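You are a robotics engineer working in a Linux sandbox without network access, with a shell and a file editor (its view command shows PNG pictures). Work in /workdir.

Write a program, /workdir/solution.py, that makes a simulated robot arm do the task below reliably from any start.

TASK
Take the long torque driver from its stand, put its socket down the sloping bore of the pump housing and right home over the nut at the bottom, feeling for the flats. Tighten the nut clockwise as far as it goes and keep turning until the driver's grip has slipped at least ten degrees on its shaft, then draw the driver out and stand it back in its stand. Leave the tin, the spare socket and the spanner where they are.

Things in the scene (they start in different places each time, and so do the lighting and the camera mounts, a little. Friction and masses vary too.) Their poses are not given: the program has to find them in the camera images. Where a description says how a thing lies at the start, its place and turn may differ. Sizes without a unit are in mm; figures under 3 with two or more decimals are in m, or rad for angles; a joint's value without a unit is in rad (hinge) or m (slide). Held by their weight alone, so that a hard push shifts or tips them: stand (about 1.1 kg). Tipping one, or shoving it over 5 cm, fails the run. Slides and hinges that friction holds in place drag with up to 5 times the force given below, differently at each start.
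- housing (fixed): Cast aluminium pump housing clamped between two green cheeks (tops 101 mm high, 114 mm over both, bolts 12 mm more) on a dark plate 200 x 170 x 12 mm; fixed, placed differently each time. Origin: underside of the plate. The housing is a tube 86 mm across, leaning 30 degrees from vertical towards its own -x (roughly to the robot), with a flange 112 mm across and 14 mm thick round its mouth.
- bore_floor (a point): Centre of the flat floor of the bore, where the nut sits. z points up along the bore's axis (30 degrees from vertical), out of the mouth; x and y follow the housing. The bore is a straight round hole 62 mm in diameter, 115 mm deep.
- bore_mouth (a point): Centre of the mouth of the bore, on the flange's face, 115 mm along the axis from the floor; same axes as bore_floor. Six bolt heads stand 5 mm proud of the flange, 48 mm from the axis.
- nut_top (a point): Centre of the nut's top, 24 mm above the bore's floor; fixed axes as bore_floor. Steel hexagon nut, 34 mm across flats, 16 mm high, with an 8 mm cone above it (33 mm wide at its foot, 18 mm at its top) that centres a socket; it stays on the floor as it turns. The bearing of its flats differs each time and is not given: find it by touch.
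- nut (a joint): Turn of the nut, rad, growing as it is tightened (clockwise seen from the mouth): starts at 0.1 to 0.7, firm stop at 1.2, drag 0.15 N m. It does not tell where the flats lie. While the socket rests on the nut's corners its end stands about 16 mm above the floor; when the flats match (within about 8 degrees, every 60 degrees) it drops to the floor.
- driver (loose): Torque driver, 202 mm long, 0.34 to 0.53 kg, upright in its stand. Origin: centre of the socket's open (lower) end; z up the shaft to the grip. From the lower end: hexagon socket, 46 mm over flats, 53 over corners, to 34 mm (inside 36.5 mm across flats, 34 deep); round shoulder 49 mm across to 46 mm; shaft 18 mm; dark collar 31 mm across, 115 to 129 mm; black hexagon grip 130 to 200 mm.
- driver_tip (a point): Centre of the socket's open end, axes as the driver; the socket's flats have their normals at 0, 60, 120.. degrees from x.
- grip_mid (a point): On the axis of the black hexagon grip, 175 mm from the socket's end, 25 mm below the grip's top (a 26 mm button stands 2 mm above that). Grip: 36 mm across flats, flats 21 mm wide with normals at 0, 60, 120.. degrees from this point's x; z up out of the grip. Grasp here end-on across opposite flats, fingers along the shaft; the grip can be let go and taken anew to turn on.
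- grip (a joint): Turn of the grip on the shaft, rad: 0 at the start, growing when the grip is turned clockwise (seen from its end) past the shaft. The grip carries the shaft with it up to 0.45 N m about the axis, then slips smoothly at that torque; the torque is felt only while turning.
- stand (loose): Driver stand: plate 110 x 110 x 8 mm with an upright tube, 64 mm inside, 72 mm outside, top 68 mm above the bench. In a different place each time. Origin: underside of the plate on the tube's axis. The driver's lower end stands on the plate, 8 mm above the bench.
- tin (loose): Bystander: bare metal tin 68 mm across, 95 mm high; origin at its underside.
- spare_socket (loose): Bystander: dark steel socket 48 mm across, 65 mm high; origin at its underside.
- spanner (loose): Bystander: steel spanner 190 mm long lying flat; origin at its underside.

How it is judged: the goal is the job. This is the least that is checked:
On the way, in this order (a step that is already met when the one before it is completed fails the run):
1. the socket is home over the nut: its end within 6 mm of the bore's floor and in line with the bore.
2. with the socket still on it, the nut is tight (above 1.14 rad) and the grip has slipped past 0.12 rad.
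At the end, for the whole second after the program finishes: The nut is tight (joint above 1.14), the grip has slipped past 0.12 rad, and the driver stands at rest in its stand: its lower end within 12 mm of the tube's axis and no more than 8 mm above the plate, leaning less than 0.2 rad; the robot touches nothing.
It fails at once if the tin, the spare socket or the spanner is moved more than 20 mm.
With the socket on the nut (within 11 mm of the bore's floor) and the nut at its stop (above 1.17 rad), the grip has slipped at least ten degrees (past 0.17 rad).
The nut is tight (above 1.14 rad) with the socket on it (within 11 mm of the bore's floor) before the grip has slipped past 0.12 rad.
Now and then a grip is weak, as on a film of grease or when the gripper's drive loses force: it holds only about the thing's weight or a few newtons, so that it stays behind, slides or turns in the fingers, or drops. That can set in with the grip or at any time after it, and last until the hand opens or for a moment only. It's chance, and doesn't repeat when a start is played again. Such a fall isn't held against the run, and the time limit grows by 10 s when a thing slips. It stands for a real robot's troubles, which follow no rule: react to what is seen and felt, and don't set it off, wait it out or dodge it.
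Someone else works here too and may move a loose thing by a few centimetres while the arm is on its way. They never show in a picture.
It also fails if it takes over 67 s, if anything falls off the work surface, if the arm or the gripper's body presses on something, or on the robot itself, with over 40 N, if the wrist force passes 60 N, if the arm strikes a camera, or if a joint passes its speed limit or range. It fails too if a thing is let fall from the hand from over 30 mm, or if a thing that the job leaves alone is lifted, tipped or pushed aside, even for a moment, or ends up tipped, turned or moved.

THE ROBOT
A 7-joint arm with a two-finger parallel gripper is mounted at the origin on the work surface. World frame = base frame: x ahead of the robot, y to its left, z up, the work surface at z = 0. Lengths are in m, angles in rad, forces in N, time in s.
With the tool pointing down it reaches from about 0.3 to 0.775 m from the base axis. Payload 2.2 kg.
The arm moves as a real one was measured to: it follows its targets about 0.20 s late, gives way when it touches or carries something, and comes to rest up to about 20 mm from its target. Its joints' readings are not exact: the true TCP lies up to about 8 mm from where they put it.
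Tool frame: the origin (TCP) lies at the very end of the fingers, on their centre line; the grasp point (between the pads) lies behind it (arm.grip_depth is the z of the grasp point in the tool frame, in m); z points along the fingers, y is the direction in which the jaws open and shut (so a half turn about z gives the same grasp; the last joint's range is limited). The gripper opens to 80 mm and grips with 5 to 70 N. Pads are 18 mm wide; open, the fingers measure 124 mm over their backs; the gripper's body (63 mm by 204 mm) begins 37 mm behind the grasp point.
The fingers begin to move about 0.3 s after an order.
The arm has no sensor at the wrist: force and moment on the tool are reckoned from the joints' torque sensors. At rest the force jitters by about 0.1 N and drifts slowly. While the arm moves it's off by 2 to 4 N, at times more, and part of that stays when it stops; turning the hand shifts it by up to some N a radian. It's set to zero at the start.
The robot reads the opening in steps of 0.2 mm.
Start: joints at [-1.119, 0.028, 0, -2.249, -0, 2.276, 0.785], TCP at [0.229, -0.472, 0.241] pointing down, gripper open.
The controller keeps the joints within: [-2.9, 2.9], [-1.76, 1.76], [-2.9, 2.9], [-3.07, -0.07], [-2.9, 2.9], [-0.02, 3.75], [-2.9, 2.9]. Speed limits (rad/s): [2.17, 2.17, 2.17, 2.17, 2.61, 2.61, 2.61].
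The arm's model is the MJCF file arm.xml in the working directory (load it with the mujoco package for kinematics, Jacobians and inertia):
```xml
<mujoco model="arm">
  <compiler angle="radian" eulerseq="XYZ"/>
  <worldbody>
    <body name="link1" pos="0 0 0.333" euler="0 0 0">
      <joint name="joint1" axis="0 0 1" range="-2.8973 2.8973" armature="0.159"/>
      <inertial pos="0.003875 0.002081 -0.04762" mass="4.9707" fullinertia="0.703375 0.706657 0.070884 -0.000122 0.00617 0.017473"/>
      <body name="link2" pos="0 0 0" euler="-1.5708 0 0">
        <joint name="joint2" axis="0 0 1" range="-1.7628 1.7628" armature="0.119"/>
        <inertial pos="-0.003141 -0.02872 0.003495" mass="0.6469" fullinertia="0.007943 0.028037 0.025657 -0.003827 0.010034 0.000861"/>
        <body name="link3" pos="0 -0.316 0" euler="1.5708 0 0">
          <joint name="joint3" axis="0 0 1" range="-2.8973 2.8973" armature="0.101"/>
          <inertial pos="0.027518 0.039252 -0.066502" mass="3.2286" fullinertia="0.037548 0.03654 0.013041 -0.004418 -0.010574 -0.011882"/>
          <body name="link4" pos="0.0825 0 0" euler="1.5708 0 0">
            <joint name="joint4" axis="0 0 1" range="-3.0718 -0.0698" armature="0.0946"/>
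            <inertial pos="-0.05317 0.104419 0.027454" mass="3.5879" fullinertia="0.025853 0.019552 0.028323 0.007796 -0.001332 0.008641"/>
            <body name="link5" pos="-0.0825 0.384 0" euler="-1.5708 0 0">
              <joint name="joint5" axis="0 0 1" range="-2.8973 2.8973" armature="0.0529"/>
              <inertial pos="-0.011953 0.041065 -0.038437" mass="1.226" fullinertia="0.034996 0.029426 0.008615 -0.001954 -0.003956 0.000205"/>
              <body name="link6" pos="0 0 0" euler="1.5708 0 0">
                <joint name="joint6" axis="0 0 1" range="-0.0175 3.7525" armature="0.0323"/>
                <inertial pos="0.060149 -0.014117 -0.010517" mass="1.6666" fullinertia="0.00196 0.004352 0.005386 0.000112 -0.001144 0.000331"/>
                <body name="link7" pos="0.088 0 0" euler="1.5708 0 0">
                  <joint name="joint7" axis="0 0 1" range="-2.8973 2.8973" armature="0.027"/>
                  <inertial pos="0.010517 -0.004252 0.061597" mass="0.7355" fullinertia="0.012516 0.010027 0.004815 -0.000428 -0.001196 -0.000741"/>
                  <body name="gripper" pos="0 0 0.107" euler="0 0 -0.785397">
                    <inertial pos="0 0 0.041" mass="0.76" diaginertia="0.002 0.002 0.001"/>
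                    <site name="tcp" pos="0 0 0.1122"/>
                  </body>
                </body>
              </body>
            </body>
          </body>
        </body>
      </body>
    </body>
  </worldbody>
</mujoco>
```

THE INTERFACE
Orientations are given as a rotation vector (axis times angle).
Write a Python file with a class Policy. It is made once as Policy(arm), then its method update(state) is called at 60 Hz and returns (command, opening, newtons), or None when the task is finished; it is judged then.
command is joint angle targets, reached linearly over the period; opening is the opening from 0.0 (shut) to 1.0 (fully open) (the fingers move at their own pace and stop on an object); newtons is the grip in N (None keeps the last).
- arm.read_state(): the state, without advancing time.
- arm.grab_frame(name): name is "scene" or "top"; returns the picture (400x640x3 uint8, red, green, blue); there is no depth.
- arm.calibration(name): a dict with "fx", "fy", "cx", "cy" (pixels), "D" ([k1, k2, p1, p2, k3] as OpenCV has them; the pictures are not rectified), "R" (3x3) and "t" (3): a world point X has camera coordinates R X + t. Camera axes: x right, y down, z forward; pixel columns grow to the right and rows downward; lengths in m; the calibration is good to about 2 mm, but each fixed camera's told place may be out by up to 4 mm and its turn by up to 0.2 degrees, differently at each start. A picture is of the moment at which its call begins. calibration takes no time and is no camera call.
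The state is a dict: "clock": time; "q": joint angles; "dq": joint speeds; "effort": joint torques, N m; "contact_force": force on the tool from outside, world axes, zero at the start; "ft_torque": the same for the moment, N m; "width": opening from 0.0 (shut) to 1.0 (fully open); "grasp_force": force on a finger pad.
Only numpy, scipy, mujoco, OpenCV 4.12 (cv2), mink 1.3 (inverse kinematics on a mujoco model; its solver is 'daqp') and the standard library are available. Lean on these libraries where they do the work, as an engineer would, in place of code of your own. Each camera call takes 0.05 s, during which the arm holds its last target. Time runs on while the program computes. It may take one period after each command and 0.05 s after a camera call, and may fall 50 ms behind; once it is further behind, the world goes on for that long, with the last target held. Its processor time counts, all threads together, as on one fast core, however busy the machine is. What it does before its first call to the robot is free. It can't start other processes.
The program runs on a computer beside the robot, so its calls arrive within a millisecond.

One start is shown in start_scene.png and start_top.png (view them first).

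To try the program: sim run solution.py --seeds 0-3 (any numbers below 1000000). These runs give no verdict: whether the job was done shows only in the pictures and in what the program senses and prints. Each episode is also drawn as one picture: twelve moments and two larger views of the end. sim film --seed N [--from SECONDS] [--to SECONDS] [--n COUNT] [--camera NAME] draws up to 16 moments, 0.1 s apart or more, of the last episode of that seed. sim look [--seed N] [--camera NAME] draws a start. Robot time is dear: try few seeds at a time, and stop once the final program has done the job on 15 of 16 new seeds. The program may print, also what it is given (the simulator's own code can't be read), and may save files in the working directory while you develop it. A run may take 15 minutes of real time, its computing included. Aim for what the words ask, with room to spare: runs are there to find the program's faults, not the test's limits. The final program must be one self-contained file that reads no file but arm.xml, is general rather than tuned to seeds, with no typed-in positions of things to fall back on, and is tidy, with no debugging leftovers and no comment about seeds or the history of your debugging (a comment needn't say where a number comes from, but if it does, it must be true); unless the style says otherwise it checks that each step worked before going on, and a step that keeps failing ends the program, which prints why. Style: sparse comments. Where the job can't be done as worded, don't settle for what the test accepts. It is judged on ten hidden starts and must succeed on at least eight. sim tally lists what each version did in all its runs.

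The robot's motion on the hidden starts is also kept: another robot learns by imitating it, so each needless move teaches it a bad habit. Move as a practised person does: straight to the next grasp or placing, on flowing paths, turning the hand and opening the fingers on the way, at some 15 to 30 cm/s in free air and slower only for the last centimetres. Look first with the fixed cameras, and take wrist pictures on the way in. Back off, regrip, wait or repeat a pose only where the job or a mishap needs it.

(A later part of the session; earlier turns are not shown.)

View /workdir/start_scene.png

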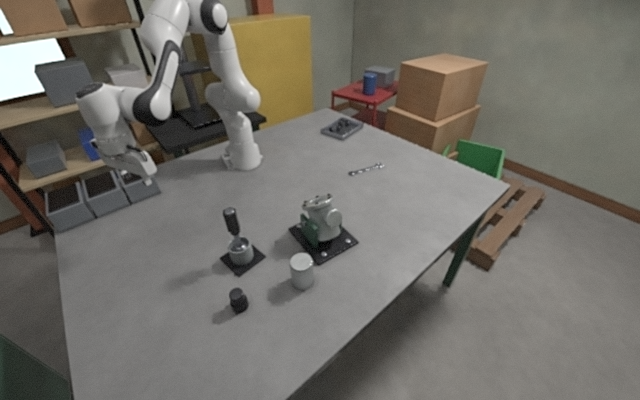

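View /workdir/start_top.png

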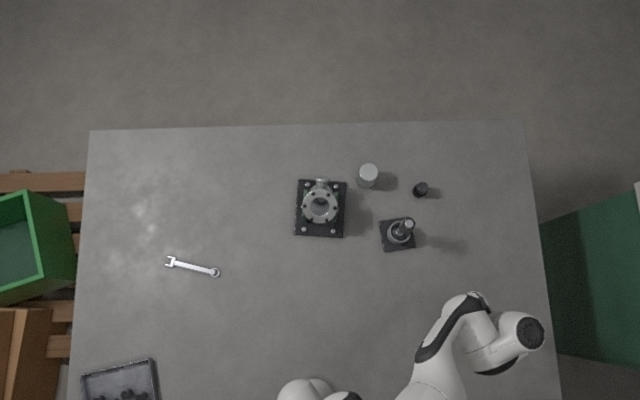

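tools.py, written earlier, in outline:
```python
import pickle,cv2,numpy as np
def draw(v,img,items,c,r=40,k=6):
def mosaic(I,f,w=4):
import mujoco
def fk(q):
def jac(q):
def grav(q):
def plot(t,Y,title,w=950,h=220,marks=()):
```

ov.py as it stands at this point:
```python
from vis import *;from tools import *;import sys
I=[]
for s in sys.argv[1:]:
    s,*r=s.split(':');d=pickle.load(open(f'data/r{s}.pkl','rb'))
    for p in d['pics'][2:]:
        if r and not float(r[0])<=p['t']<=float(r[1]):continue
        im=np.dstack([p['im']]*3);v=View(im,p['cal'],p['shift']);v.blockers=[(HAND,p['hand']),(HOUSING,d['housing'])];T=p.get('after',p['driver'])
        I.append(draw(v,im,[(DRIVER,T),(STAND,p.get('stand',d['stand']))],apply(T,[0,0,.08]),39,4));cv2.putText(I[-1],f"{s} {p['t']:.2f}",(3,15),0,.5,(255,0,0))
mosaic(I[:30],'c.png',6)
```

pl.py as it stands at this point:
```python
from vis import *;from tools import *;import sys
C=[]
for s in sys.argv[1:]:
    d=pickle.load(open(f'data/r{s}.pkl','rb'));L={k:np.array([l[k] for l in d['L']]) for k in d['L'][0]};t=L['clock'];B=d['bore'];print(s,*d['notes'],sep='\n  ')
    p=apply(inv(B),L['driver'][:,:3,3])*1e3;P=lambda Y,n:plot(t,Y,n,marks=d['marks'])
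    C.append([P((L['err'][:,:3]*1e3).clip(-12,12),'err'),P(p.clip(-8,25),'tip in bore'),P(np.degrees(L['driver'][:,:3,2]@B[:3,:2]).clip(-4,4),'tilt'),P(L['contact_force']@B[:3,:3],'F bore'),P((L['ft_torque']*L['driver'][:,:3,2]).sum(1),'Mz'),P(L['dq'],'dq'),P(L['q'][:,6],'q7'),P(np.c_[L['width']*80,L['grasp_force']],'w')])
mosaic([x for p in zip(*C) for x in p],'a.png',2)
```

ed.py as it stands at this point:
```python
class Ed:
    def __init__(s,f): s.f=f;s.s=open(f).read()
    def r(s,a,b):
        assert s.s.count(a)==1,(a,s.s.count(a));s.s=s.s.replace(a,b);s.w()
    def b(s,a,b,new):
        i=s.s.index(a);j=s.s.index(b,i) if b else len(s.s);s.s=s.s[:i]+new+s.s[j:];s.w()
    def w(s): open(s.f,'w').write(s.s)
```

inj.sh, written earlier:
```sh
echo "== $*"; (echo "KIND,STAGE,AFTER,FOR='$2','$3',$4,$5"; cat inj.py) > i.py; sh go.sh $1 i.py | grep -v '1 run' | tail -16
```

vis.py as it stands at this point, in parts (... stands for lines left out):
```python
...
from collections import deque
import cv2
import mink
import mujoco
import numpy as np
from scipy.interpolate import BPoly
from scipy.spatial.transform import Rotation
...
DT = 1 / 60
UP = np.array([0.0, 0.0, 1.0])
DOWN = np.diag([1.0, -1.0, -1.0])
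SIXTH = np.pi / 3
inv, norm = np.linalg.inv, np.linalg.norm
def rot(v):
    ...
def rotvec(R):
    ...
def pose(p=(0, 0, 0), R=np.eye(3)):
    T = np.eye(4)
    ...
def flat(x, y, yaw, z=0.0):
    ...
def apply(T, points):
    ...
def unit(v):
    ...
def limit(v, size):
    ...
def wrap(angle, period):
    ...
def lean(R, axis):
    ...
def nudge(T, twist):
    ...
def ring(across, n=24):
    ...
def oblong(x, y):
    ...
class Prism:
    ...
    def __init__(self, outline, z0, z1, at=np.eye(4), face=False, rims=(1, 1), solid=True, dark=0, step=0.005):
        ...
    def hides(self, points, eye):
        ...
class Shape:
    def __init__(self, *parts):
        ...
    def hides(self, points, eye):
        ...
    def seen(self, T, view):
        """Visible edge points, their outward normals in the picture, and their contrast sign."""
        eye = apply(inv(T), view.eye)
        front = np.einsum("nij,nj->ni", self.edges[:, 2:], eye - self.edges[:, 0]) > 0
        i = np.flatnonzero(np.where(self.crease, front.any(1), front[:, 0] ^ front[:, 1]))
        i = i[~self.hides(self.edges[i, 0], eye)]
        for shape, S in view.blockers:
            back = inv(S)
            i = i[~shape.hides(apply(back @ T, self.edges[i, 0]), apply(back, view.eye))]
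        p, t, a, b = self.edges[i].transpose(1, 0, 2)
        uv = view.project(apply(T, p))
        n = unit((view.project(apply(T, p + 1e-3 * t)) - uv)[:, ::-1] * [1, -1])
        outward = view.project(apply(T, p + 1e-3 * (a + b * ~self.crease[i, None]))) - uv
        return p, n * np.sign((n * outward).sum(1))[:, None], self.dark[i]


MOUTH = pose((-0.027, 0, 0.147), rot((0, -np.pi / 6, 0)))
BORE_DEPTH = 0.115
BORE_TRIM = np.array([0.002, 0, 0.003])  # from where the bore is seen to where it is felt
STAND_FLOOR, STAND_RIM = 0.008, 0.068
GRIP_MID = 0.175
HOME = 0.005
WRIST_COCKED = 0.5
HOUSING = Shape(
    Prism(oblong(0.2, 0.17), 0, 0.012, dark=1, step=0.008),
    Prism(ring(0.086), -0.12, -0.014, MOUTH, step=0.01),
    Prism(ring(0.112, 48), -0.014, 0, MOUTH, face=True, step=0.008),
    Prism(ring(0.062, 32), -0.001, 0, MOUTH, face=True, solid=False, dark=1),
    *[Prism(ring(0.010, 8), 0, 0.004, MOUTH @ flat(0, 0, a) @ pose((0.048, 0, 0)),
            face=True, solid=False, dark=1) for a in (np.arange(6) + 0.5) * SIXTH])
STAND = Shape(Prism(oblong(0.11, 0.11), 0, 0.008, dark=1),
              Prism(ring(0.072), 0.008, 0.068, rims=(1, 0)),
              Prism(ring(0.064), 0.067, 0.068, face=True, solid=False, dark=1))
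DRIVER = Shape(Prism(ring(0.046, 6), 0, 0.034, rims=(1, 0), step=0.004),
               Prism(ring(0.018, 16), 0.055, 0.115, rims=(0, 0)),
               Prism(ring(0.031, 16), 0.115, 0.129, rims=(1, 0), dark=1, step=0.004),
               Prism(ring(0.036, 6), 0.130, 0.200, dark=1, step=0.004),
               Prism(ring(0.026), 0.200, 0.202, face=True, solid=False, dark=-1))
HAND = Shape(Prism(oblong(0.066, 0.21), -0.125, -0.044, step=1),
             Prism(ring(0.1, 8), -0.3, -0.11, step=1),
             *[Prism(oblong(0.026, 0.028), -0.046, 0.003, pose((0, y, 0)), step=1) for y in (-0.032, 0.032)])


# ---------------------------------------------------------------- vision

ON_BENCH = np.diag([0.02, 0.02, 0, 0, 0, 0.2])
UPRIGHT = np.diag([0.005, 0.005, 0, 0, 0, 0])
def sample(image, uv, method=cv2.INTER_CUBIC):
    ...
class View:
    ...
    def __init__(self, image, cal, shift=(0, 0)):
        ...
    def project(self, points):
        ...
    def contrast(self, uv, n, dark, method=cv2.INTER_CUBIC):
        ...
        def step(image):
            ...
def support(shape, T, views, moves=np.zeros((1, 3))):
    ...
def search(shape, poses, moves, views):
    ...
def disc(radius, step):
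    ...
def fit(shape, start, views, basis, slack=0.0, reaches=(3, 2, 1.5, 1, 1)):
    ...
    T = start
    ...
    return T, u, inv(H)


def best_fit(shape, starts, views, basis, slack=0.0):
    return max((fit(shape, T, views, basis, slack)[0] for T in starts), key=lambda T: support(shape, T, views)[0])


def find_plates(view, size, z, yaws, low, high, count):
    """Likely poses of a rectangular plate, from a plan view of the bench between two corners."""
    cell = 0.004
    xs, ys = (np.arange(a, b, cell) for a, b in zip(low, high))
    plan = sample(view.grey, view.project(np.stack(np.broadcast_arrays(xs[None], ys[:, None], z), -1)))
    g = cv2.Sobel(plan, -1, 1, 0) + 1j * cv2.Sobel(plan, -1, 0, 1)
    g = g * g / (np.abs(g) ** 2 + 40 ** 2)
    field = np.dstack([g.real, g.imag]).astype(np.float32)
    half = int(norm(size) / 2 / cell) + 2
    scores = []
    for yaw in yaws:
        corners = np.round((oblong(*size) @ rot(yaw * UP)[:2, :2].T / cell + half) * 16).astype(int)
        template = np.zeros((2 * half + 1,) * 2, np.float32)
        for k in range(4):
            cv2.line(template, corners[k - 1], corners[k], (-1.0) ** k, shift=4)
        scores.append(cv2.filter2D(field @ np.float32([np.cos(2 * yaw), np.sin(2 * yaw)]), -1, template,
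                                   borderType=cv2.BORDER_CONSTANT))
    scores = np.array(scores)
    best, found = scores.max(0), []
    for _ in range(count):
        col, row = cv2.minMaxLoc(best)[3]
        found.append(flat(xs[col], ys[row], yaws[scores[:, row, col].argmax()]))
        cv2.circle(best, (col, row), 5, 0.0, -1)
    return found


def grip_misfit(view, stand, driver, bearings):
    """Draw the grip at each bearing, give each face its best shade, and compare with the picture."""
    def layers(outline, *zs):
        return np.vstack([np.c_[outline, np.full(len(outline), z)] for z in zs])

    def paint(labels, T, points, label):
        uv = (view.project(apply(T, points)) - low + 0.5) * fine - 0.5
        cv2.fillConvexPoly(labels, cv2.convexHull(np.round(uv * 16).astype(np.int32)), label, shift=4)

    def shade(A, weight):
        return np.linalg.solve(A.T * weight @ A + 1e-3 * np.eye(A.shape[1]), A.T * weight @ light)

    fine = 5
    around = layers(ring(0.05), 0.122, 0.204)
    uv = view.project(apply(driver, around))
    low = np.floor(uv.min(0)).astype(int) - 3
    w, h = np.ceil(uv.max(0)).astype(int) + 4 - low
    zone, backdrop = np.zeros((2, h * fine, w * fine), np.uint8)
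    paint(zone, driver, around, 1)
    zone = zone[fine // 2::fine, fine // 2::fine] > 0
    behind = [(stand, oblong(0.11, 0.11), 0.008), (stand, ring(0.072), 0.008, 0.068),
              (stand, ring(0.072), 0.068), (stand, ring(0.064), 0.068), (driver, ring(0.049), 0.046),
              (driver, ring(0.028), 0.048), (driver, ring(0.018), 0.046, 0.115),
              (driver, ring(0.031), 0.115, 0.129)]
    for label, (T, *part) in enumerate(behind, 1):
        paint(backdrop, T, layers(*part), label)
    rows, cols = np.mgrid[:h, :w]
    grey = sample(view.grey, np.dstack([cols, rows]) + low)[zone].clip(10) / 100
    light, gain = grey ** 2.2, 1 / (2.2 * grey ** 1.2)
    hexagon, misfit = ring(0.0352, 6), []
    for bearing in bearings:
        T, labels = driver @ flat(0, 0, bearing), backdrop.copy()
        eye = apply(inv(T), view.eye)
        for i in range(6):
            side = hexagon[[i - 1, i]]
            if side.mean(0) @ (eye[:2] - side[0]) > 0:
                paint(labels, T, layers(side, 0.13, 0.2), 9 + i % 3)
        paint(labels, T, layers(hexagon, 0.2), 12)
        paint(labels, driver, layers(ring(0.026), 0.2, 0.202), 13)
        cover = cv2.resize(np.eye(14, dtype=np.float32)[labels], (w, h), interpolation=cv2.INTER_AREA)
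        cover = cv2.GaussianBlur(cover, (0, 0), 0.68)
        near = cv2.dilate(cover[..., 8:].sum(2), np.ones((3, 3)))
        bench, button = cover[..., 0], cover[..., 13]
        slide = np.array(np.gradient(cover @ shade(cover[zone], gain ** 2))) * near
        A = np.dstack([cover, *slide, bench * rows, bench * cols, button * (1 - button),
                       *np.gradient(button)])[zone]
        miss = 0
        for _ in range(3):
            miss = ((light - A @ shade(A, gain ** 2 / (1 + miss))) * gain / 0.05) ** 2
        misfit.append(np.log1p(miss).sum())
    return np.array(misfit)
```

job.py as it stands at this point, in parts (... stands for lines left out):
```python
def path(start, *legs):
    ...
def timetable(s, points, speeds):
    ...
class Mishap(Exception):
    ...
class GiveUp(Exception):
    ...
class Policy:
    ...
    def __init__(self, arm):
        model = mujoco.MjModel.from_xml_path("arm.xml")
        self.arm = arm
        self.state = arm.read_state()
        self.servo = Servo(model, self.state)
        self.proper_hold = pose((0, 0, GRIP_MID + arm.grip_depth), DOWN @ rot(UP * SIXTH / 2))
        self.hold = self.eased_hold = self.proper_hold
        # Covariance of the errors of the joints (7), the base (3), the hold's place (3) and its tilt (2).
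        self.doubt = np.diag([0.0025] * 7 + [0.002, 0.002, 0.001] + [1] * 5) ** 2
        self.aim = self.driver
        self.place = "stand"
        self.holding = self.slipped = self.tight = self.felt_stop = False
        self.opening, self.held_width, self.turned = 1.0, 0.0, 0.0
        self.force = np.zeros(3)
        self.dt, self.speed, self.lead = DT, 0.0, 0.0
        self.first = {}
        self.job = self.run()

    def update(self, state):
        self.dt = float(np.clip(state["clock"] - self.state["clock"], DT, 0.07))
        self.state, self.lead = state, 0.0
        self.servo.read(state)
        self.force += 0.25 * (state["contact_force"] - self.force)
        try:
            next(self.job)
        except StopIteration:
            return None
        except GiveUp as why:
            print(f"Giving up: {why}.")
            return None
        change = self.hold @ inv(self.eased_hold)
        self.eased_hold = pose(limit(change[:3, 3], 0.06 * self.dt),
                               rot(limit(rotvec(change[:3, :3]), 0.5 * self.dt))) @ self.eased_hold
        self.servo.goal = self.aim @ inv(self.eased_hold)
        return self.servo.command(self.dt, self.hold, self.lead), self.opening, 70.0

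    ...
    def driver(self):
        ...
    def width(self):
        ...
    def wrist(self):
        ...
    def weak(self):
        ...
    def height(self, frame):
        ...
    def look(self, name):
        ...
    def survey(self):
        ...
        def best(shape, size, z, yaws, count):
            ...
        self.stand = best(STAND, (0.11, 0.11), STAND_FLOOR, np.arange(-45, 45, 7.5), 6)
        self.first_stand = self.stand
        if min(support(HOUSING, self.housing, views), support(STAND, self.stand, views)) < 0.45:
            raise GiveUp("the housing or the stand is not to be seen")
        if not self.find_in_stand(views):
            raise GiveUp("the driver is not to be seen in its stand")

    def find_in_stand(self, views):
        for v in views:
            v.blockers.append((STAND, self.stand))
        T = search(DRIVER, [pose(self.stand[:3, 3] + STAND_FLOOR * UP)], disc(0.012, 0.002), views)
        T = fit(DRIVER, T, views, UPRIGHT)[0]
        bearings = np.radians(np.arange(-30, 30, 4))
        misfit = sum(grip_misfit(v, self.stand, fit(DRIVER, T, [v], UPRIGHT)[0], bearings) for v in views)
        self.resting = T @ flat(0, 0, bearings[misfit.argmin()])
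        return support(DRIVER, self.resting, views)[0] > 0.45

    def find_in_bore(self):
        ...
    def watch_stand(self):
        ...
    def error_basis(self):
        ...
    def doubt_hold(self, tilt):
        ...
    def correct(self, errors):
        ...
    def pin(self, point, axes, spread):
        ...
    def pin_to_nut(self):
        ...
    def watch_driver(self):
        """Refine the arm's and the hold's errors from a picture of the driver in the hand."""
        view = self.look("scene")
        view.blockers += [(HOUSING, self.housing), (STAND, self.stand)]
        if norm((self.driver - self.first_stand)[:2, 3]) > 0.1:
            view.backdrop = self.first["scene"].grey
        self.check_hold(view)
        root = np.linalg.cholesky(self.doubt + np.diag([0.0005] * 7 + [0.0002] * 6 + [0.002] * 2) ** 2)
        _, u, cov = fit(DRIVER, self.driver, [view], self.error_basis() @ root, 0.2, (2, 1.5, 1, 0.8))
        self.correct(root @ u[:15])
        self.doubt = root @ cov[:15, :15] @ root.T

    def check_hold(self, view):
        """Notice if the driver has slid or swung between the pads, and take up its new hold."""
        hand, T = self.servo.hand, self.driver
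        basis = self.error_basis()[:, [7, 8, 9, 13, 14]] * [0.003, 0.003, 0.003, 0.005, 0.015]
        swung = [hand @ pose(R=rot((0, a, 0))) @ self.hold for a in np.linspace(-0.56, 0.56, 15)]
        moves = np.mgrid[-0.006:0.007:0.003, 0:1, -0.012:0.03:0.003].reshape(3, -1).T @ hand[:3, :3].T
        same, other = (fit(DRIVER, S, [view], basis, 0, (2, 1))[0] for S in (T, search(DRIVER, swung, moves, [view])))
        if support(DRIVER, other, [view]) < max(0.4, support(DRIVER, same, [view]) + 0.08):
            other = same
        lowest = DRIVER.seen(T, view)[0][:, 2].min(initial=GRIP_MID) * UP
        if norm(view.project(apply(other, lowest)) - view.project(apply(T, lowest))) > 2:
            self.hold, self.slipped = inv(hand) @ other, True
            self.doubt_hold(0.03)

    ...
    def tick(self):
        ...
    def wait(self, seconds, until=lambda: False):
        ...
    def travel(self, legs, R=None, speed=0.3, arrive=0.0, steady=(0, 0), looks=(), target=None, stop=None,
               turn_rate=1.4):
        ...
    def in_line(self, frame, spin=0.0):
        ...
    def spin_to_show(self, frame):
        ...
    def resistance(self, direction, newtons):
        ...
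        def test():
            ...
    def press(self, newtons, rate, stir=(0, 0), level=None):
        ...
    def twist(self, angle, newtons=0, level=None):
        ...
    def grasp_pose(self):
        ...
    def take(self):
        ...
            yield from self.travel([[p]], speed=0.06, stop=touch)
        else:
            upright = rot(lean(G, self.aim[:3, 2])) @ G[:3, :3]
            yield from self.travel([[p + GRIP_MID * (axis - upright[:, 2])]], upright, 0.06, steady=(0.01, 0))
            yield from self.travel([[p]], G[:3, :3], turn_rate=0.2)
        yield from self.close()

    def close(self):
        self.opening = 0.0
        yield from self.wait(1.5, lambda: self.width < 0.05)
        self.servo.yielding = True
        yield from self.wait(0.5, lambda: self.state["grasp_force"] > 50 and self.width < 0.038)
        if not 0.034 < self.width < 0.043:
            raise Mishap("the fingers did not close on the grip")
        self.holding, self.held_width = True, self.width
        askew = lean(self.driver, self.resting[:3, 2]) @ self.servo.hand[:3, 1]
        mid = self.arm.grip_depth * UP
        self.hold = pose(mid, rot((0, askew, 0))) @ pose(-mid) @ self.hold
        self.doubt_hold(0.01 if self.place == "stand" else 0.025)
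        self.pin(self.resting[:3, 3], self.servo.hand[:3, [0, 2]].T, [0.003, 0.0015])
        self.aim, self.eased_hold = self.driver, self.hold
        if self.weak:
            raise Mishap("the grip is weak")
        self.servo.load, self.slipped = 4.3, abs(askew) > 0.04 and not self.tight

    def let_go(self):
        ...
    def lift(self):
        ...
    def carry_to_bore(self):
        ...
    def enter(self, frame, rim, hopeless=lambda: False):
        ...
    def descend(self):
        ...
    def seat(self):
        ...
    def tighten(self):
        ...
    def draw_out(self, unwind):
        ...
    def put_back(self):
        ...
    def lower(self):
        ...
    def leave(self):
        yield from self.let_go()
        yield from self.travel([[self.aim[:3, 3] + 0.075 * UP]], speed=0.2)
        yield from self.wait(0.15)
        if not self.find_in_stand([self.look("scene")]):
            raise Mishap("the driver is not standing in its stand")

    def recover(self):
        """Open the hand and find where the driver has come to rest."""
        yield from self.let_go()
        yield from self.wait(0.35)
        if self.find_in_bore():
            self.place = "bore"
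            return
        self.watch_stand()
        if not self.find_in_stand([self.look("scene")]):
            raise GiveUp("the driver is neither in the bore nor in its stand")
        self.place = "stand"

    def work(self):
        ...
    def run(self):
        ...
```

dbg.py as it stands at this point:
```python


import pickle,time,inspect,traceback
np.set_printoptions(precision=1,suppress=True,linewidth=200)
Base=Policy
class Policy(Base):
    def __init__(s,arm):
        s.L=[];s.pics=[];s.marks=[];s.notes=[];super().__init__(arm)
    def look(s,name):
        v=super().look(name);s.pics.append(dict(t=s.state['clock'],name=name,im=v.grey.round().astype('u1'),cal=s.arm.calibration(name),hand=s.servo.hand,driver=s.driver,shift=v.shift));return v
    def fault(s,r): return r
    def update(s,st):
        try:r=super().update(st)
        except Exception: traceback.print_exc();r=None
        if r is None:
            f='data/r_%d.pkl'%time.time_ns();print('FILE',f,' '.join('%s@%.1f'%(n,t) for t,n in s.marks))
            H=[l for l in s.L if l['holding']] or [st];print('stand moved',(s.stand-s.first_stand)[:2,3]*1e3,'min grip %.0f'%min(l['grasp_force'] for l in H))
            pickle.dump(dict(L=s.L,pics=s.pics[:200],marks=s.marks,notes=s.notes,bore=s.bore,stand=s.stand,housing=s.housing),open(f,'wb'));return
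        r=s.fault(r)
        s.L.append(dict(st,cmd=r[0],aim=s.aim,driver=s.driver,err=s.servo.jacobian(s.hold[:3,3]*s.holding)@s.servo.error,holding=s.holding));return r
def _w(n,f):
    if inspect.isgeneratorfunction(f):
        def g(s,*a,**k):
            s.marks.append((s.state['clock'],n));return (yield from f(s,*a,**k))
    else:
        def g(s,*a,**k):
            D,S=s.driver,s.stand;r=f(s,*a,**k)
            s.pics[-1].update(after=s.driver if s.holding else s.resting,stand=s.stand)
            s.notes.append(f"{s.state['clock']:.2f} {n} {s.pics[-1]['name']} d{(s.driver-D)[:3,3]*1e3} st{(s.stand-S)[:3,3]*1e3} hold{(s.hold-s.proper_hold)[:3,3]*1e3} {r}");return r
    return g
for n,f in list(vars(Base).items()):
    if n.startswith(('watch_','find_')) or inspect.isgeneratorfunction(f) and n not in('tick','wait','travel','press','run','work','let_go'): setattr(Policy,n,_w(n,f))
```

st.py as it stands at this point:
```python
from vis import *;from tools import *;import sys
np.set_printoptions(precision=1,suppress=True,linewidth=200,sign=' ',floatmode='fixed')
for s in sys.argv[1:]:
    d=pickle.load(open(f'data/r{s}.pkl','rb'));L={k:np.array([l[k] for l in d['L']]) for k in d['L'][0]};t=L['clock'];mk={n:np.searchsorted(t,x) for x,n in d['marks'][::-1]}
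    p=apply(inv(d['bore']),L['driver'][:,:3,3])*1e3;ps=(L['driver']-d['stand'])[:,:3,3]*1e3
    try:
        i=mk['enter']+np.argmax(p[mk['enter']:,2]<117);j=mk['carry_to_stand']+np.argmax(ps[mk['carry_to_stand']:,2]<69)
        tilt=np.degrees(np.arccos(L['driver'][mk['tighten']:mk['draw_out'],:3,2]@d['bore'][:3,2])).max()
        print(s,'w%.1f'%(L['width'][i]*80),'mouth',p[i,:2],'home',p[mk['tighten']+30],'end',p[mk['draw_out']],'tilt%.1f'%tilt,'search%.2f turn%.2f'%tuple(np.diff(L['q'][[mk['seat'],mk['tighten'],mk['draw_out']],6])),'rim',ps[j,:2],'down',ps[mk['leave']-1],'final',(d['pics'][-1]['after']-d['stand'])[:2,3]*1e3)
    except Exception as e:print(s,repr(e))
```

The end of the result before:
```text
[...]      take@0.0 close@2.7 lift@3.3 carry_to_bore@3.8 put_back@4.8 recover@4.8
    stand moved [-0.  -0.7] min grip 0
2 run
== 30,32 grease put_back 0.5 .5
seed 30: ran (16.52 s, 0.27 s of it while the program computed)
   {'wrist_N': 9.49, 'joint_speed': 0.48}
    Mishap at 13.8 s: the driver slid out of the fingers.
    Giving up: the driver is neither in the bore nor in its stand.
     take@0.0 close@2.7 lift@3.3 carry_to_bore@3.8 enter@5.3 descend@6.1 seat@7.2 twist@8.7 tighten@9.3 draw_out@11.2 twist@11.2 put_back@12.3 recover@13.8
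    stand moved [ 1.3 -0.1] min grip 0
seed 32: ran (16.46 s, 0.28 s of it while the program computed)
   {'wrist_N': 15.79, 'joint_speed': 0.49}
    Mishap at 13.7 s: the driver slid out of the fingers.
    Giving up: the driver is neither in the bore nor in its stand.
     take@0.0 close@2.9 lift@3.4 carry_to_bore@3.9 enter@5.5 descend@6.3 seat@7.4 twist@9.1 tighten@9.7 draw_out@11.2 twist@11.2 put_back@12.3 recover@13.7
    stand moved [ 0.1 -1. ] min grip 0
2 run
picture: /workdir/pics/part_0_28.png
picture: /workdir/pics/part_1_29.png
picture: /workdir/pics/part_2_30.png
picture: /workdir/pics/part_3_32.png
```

```bash
cd /workdir; for s in 28:6.9 29:7.1 30:16.1 32:16.1; do for c in top scene; do sim film --seed ${s%:*} --n 1 --from ${s#*:} --camera $c; done; done | cut -d' ' -f2 > fl; python -c "
from tools import *
I=[cv2.imread(f.strip()) for f in open('fl')];print([i.shape for i in I]);mosaic([cv2.resize(i,(800,int(800*i.shape[0]/i.shape[1]))) for i in I],'a.png',2)"; python ov.py 31:14:30; python pl.py 31 | tail -14
```

View /workdir/a.png

View /workdir/c.png

```text
[(450, 1200, 3), (450, 1200, 3), (450, 1200, 3), (450, 1200, 3), (450, 1200, 3), (450, 1200, 3), (450, 1200, 3), (450, 1200, 3)]
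  3.83 watch_driver scene d[-1.4  0.7  0.5] st[0. 0. 0.] hold[-0.7 -0.1  0. ] None
  4.88 watch_driver scene d[ 0.7 -0.1  1.3] st[0. 0. 0.] hold[ 0.3  0.1 -0.4] None
  5.22 watch_driver scene d[0.6 0.  0.5] st[0. 0. 0.] hold[ 0.8  0.1 -0.2] None
  5.50 watch_driver scene d[-0.1  0.  -0.3] st[0. 0. 0.] hold[ 0.5  0.1 -0.1] None
  10.83 watch_driver scene d[ 0.3 -0.2 -0. ] st[0. 0. 0.] hold[-0.8  0.1  0.1] None
  13.62 watch_driver scene d[-0.5 -0.9 -0.7] st[0. 0. 0.] hold[-0.8  0.4  0.1] None
  14.87 watch_stand scene d[0. 0. 0.] st[ 0.1 -0.1  0. ] hold[-0.8  0.4  0.1] None
  15.13 watch_driver scene d[-42.6  -5.3  -7.3] st[0. 0. 0.] hold[-44.3  -0.2   1.6] None
  15.38 watch_stand scene d[0. 0. 0.] st[-0.2  0.   0. ] hold[-44.3  -0.2   1.6] None
  15.55 watch_driver scene d[ 1.5  1.9 -1. ] st[0. 0. 0.] hold[-43.   -0.7   2.5] None
  17.10 watch_driver scene d[ 0.4  1.2 -0.8] st[0. 0. 0.] hold[-42.7  -1.3   3.2] None
  18.35 watch_driver scene d[ 0.6  0.1 -0.2] st[0. 0. 0.] hold[-42.2  -1.4   3.5] None
  19.63 watch_driver scene d[-0.1  0.5 -0.3] st[0. 0. 0.] hold[-42.2  -1.7   3.7] None
  22.85 find_in_stand scene d[0. 0. 0.] st[0. 0. 0.] hold[0. 0. 0.] True
```

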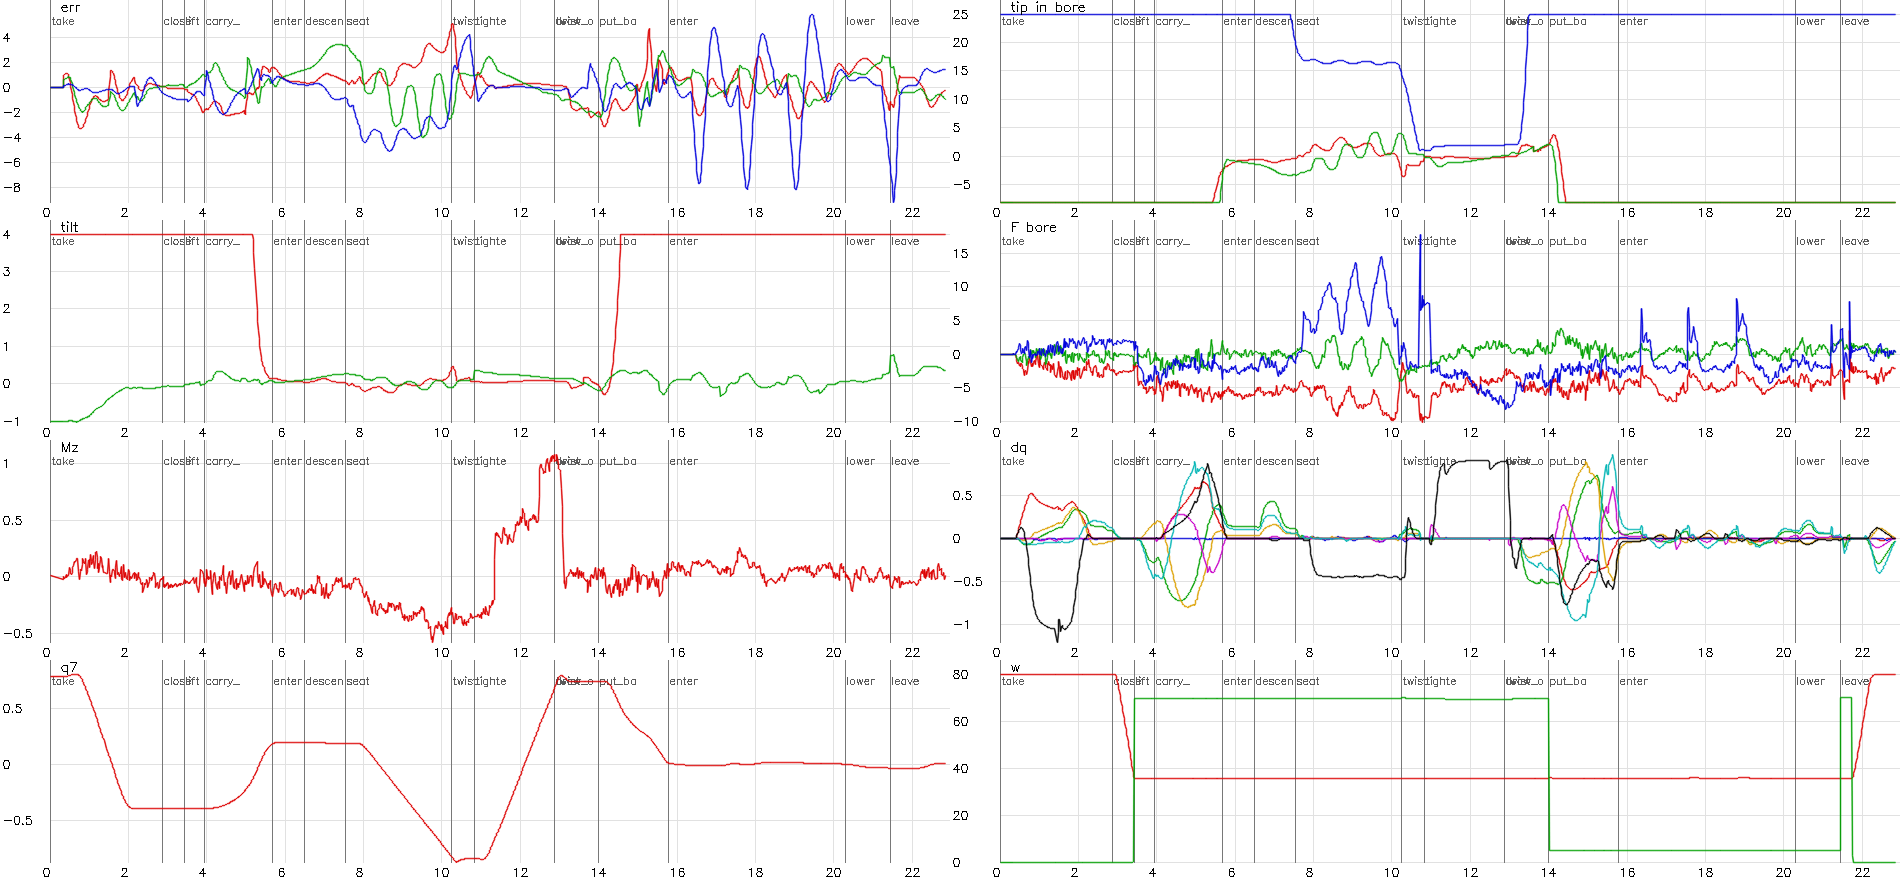

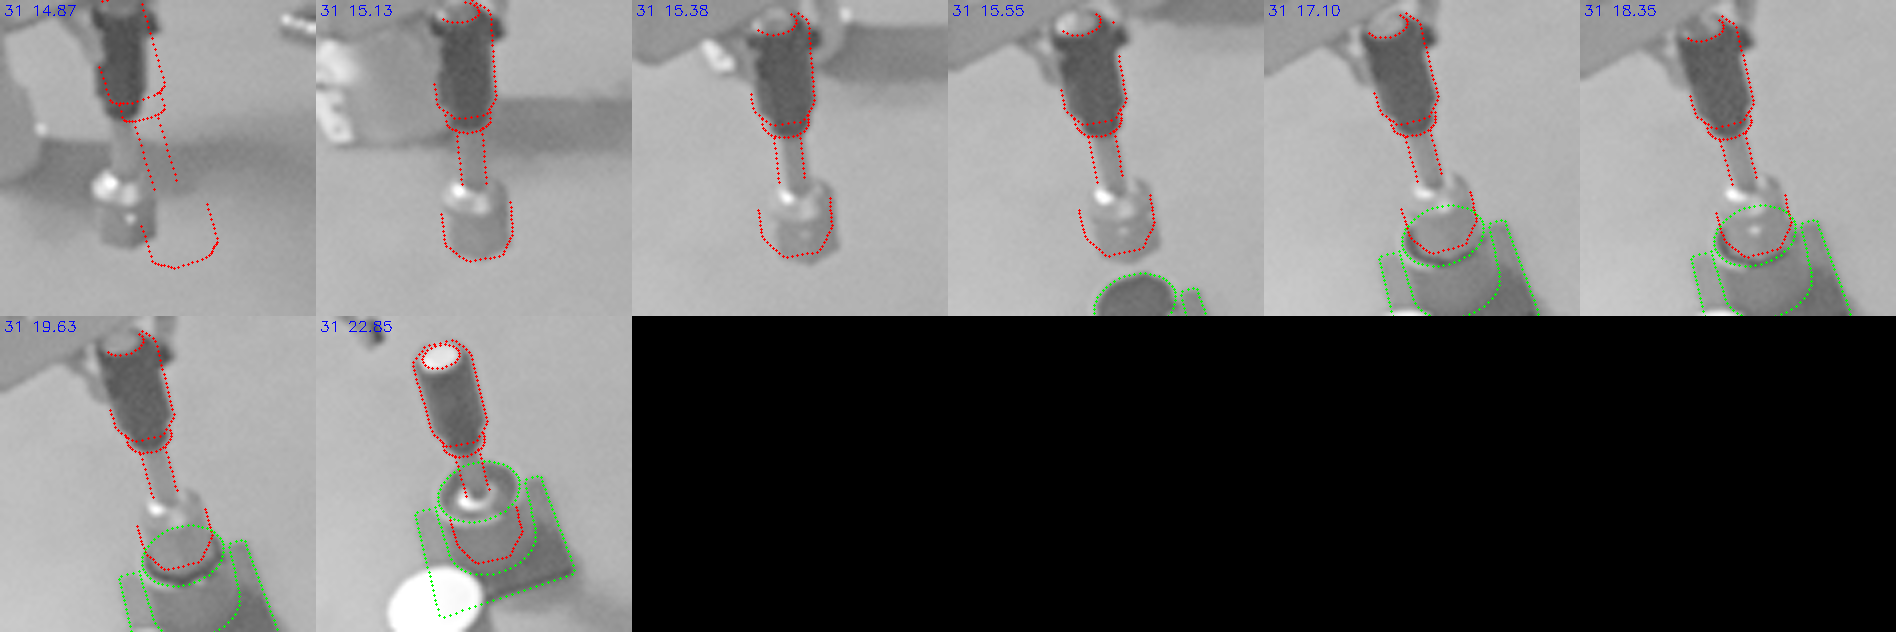

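```bash
cd /workdir; python -c "
from tools import *
I=[cv2.imread(f.strip())[:,:600] for f in open('fl')];mosaic(I[::2]+I[1::2],'b.png',4)"
```

View /workdir/b.png

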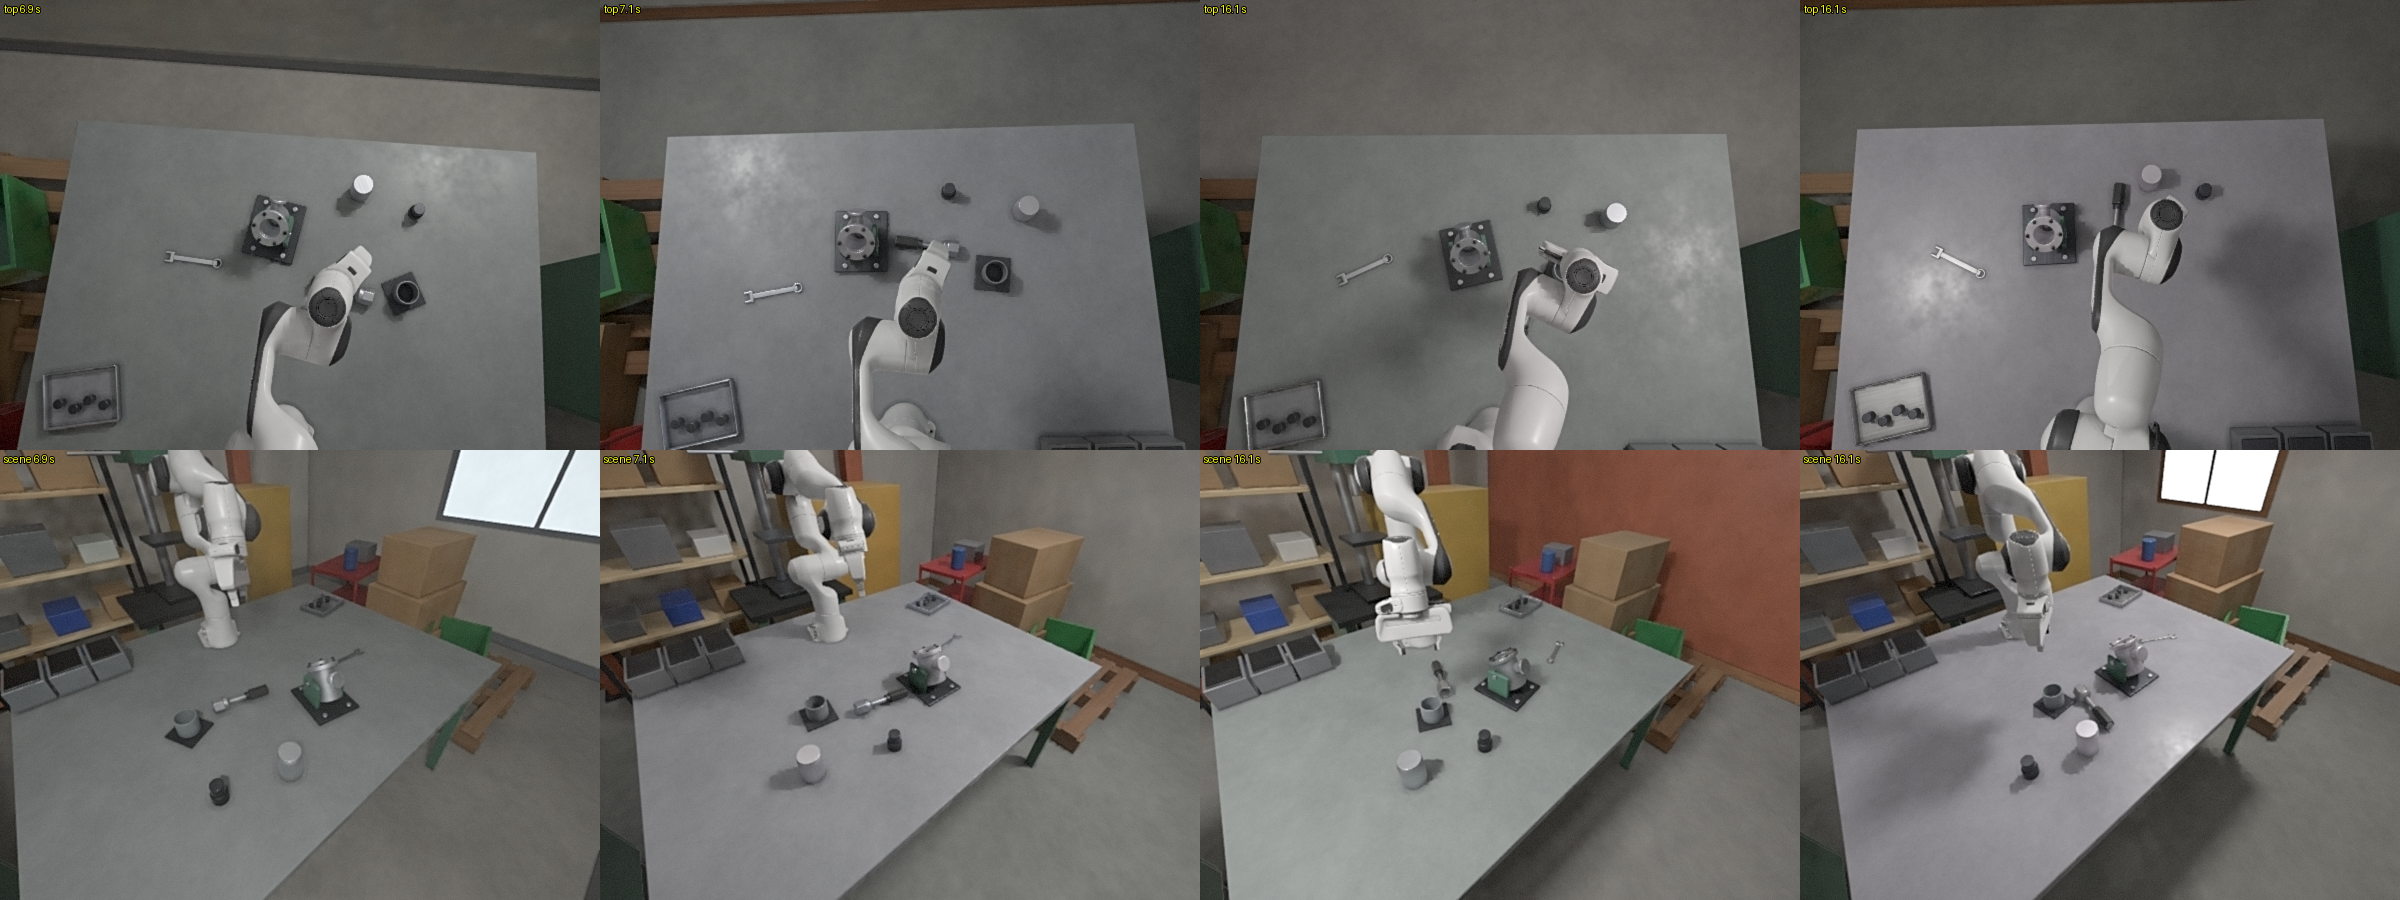

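```bash
cd /workdir; python - <<'E'
from ed import Ed
e=Ed('vis.py')
e.r('HAND = Shape','''BYSTANDERS = Shape(Prism(ring(0.068), 0, 0.095)), Shape(Prism(ring(0.048), 0, 0.065, dark=1))
HAND = Shape''')
e.r('def find_plates','''def plan_view(view, image, z, low, high, cell):
    xs, ys = (np.arange(a, b, cell) for a, b in zip(low, high))
    return xs, ys, sample(image, view.project(np.stack(np.broadcast_arrays(xs[None], ys[:, None], z), -1)))


def peaks(score, count, apart):
    for _ in range(count):
        col, row = cv2.minMaxLoc(score)[3]
        yield col, row
        cv2.circle(score, (col, row), apart, 0.0, -1)


def find_lying(view, near):
    """Pose of the driver lying on the bench: its grip is where the picture has darkened."""
    xs, ys, plan = plan_view(view, 1 - (view.grey + 5) / (view.backdrop + 5), 0.02, near - 0.35, near + 0.35, 0.005)
    found = []
    for col, row in peaks(cv2.GaussianBlur(plan, (0, 0), 2), 3, 12):
        poses = [flat(xs[col], ys[row], yaw, 0.019) @ pose(R=rot((0, 1.6, 0))) @ pose(-0.16 * UP)
                 for yaw in np.radians(np.arange(0, 360, 6))]
        found.append(search(DRIVER, poses, disc(0.032, 0.004), [view]))
    return best_fit(DRIVER, found, [view], ON_BENCH)


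def find_plates''')
e.b('''    cell = 0.004
''','    g = cv2.Sobel','''    cell = 0.004
    xs, ys, plan = plan_view(view, view.grey, z, low, high, cell)
''')
e.b('    best, found = scores','\n\ndef grip_misfit','''    return [flat(xs[col], ys[row], yaws[scores[:, row, col].argmax()]) for col, row in peaks(scores.max(0), count, 5)]
''')
e=Ed('job.py')
e.r('self.opening, 70.0','self.opening, self.squeeze')
e.r('self.opening, self.held_width, self.turned = 1.0,','self.opening, self.squeeze, self.held_width, self.turned = 1.0, 70.0,')
e.r('''    def close(self):
        self.opening = 0.0''','''    def close(self):
        self.opening, self.squeeze = 0.0, 70.0''')
e.r('''    def find_in_stand(self, views):
''','''    def find_in_stand(self, views):
        return self.find_upright(views, apply(self.stand, STAND_FLOOR * UP), 0.012)

    def find_upright(self, views, near, radius):
''')
e.r('pose(self.stand[:3, 3] + STAND_FLOOR * UP)], disc(0.012','pose(near)], disc(radius')
e.r('''        self.check_hold(view)
''','''        self.check_hold(view)
        if self.weak:
            self.doubt_hold(0.03)
''')
e.r(''' other, True
            self.doubt_hold(0.03)
''',' other, True\n')
e.b('    def recover(','        unwind =','''    def stand_up(self):
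        """Pinch the fallen driver's grip lightly and swing it upright about the edge of its socket."""
        view = self.look("scene")
        view.blockers += [(HOUSING, self.housing), (STAND, self.stand)]
        view.backdrop = self.first["scene"].grey
        lying = find_lying(view, self.driver[:2, 3])
        if support(DRIVER, lying, [view]) < 0.45:
            raise GiveUp("the driver is not in the bore, in its stand or flat on the bench")
        hinge, edge, mid = lying[:3, 1], apply(lying, (0.023, 0, 0)), apply(lying, GRIP_MID * UP)
        arc = [edge + rot(-a * hinge) @ (mid - edge) - GRIP_MID * UP for a in np.linspace(0, 1.6, 60)]
        over = arc[0] + 0.2 * UP
        options = [np.c_[np.cross(UP, y), y, -UP] @ self.hold[:3, :3] for y in (hinge, -hinge)]
        plans = [self.servo.foresee(*(pose(p, R) @ inv(self.hold) for p in (over, arc[0], arc[-1]))) for R in options]
        R, (_, miss) = min(zip(options, plans), key=lambda o: 100 * o[1][1] + abs(o[1][0][6] - self.wrist / 2))
        if miss > 0.02 or not self.room_for_hand(pose(arc[0], R) @ inv(self.hold)):
            raise GiveUp("the fallen driver lies where the hand cannot get at it")
        yield from self.travel([[over + 0.06 * UP, over]], R, arrive=0.15)
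        touch = self.resistance(-UP, 8)
        if not (yield from self.travel([[arc[0] + 0.03 * UP]], speed=0.2, arrive=0.06, stop=touch)):
            yield from self.travel([[arc[0]]], speed=0.06, stop=touch)
        self.opening, self.squeeze = 0.0, 10.0
        pinched = yield from self.wait(1.5, lambda: self.state["grasp_force"] > 5 and 0.034 < self.width < 0.044)
        if pinched:
            self.servo.load = 2.0
            pinched = not (yield from self.travel([[p] for p in arc], speed=0.16, stop=lambda: self.width < 0.031))
        yield from self.let_go()
        if not pinched:
            yield from self.travel([[(*self.aim[:2, 3], 0.1)]])
            return False
        return self.find_upright([self.look("scene")], (*arc[-1][:2], 0), 0.03)

    def room_for_hand(self, hand):
        views = list(self.first.values())
        things = [(HOUSING, self.housing), (STAND, self.stand)]
        for shape in BYSTANDERS:
            T = search(shape, [flat(*hand[:2, 3], 0)], disc(0.16, 0.005), views[:1])
            T = fit(shape, T, views, ON_BENCH, 0.3)[0]
            if support(shape, T, views) > 0.55 and norm((T - self.first_stand)[:3, 3]) > 0.06:
                things.append((shape, T))
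        x, y, z = apply(inv(hand), np.vstack([apply(T, shape.edges[:, 0]) for shape, T in things])).T
        return not np.any((abs(x) < np.where(z < -0.11, 0.055, 0.037)) & (abs(y) < 0.108) & (z < -0.04))

    def recover(self):
        """Open the hand and find where the driver has come to rest."""
        yield from self.let_go()
        yield from self.wait(0.35)
        self.place = "bore"
        if self.find_in_bore():
            return
        self.place = "stand"
        self.watch_stand()
        if self.find_in_stand([self.look("scene")]):
            return
        self.place = "bench"
        if self.find_upright([self.look("scene")], (*self.driver[:2, 3], 0), 0.03):
            return
        for _ in range(3):
            yield from self.wait(0.5)
            if (yield from self.stand_up()):
                return
        raise GiveUp("the fallen driver cannot be stood up")

    def work(self):
        if self.place == "stand" and self.tight:
            return
        yield from self.take()
        if self.place == "bore":
            yield from self.travel([[self.aim[:3, 3]]], self.in_line(self.bore), turn_rate=0.2)
        else:
            yield from self.lift()
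            if self.tight:
                return (yield from self.put_back())
            yield from self.carry_to_bore()
            yield from self.descend()
''')
e=Ed('dbg.py');e.r("('watch_','find_')","('watch_','find_in_b','find_up')")
E
sed -i 's/carry_to_stand/put_back/g' st.py tq.py
sh inj.sh 28,29 grease carry_to_bore 0.1 .5; sh inj.sh 30,32 grease put_back 0.5 .5; grep drawn r.log
```

```text
== 28,29 grease carry_to_bore 0.1 .5
seed 28: ran (31.12 s, 0.71 s of it while the program computed)
   {'wrist_N': 15.11, 'joint_speed': 0.54}
    Mishap at 4.5 s: the driver slid out of the fingers.
    Done: the nut is tight and the driver is back in its stand.
     take@0.0 close@2.4 lift@3.0 carry_to_bore@3.5 put_back@4.5 recover@4.5 stand_up@6.3 take@12.4 close@13.3 lift@14.4 carry_to_bore@15.0 enter@16.8 descend@17.7 seat@18.7 twist@20.8 tighten@21.4 draw_out@23.4 twist@23.4 put_back@24.5 enter@26.6 lower@27.4 leave@28.3
    stand moved [ 0.4 -0.7] min grip 0
seed 29: ran (30.22 s, 0.71 s of it while the program computed)
   {'wrist_N': 14.93, 'joint_speed': 0.62}
    Mishap at 4.8 s: the driver slid out of the fingers.
    Done: the nut is tight and the driver is back in its stand.
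     take@0.0 close@2.7 lift@3.3 carry_to_bore@3.8 put_back@4.8 recover@4.8 stand_up@6.5 take@12.7 close@13.1 lift@14.2 carry_to_bore@14.8 enter@16.5 descend@17.4 seat@18.4 twist@20.4 tighten@20.9 draw_out@22.4 twist@22.4 put_back@23.5 enter@25.5 lower@26.3 leave@27.4
    stand moved [ 0.2 -0.7] min grip 0
2 run
== 30,32 grease put_back 0.5 .5
seed 30: ran (17.29 s, 0.59 s of it while the program computed)
   {'wrist_N': 10.63, 'joint_speed': 0.51}
    Mishap at 13.8 s: the driver slid out of the fingers.
    Giving up: the fallen driver lies where the hand cannot get at it.
     take@0.0 close@2.7 lift@3.3 carry_to_bore@3.8 enter@5.3 descend@6.1 seat@7.2 twist@8.8 tighten@9.3 draw_out@11.2 twist@11.2 put_back@12.4 recover@13.8 stand_up@15.6
    stand moved [ 1.4 -0.1] min grip 0
seed 32: ran (17.24 s, 0.64 s of it while the program computed)
   {'wrist_N': 15.77, 'joint_speed': 0.49}
    Mishap at 13.7 s: the driver slid out of the fingers.
    Giving up: the fallen driver lies where the hand cannot get at it.
     take@0.0 close@2.9 lift@3.4 carry_to_bore@3.9 enter@5.5 descend@6.3 seat@7.3 twist@9.1 tighten@9.7 draw_out@11.2 twist@11.2 put_back@12.3 recover@13.7 stand_up@15.4
    stand moved [ 0.2 -1.1] min grip 0
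2 run
seed 30 drawn, picture: /workdir/pics/film_74_30.png
seed 32 drawn, picture: /workdir/pics/film_74_32.png
```

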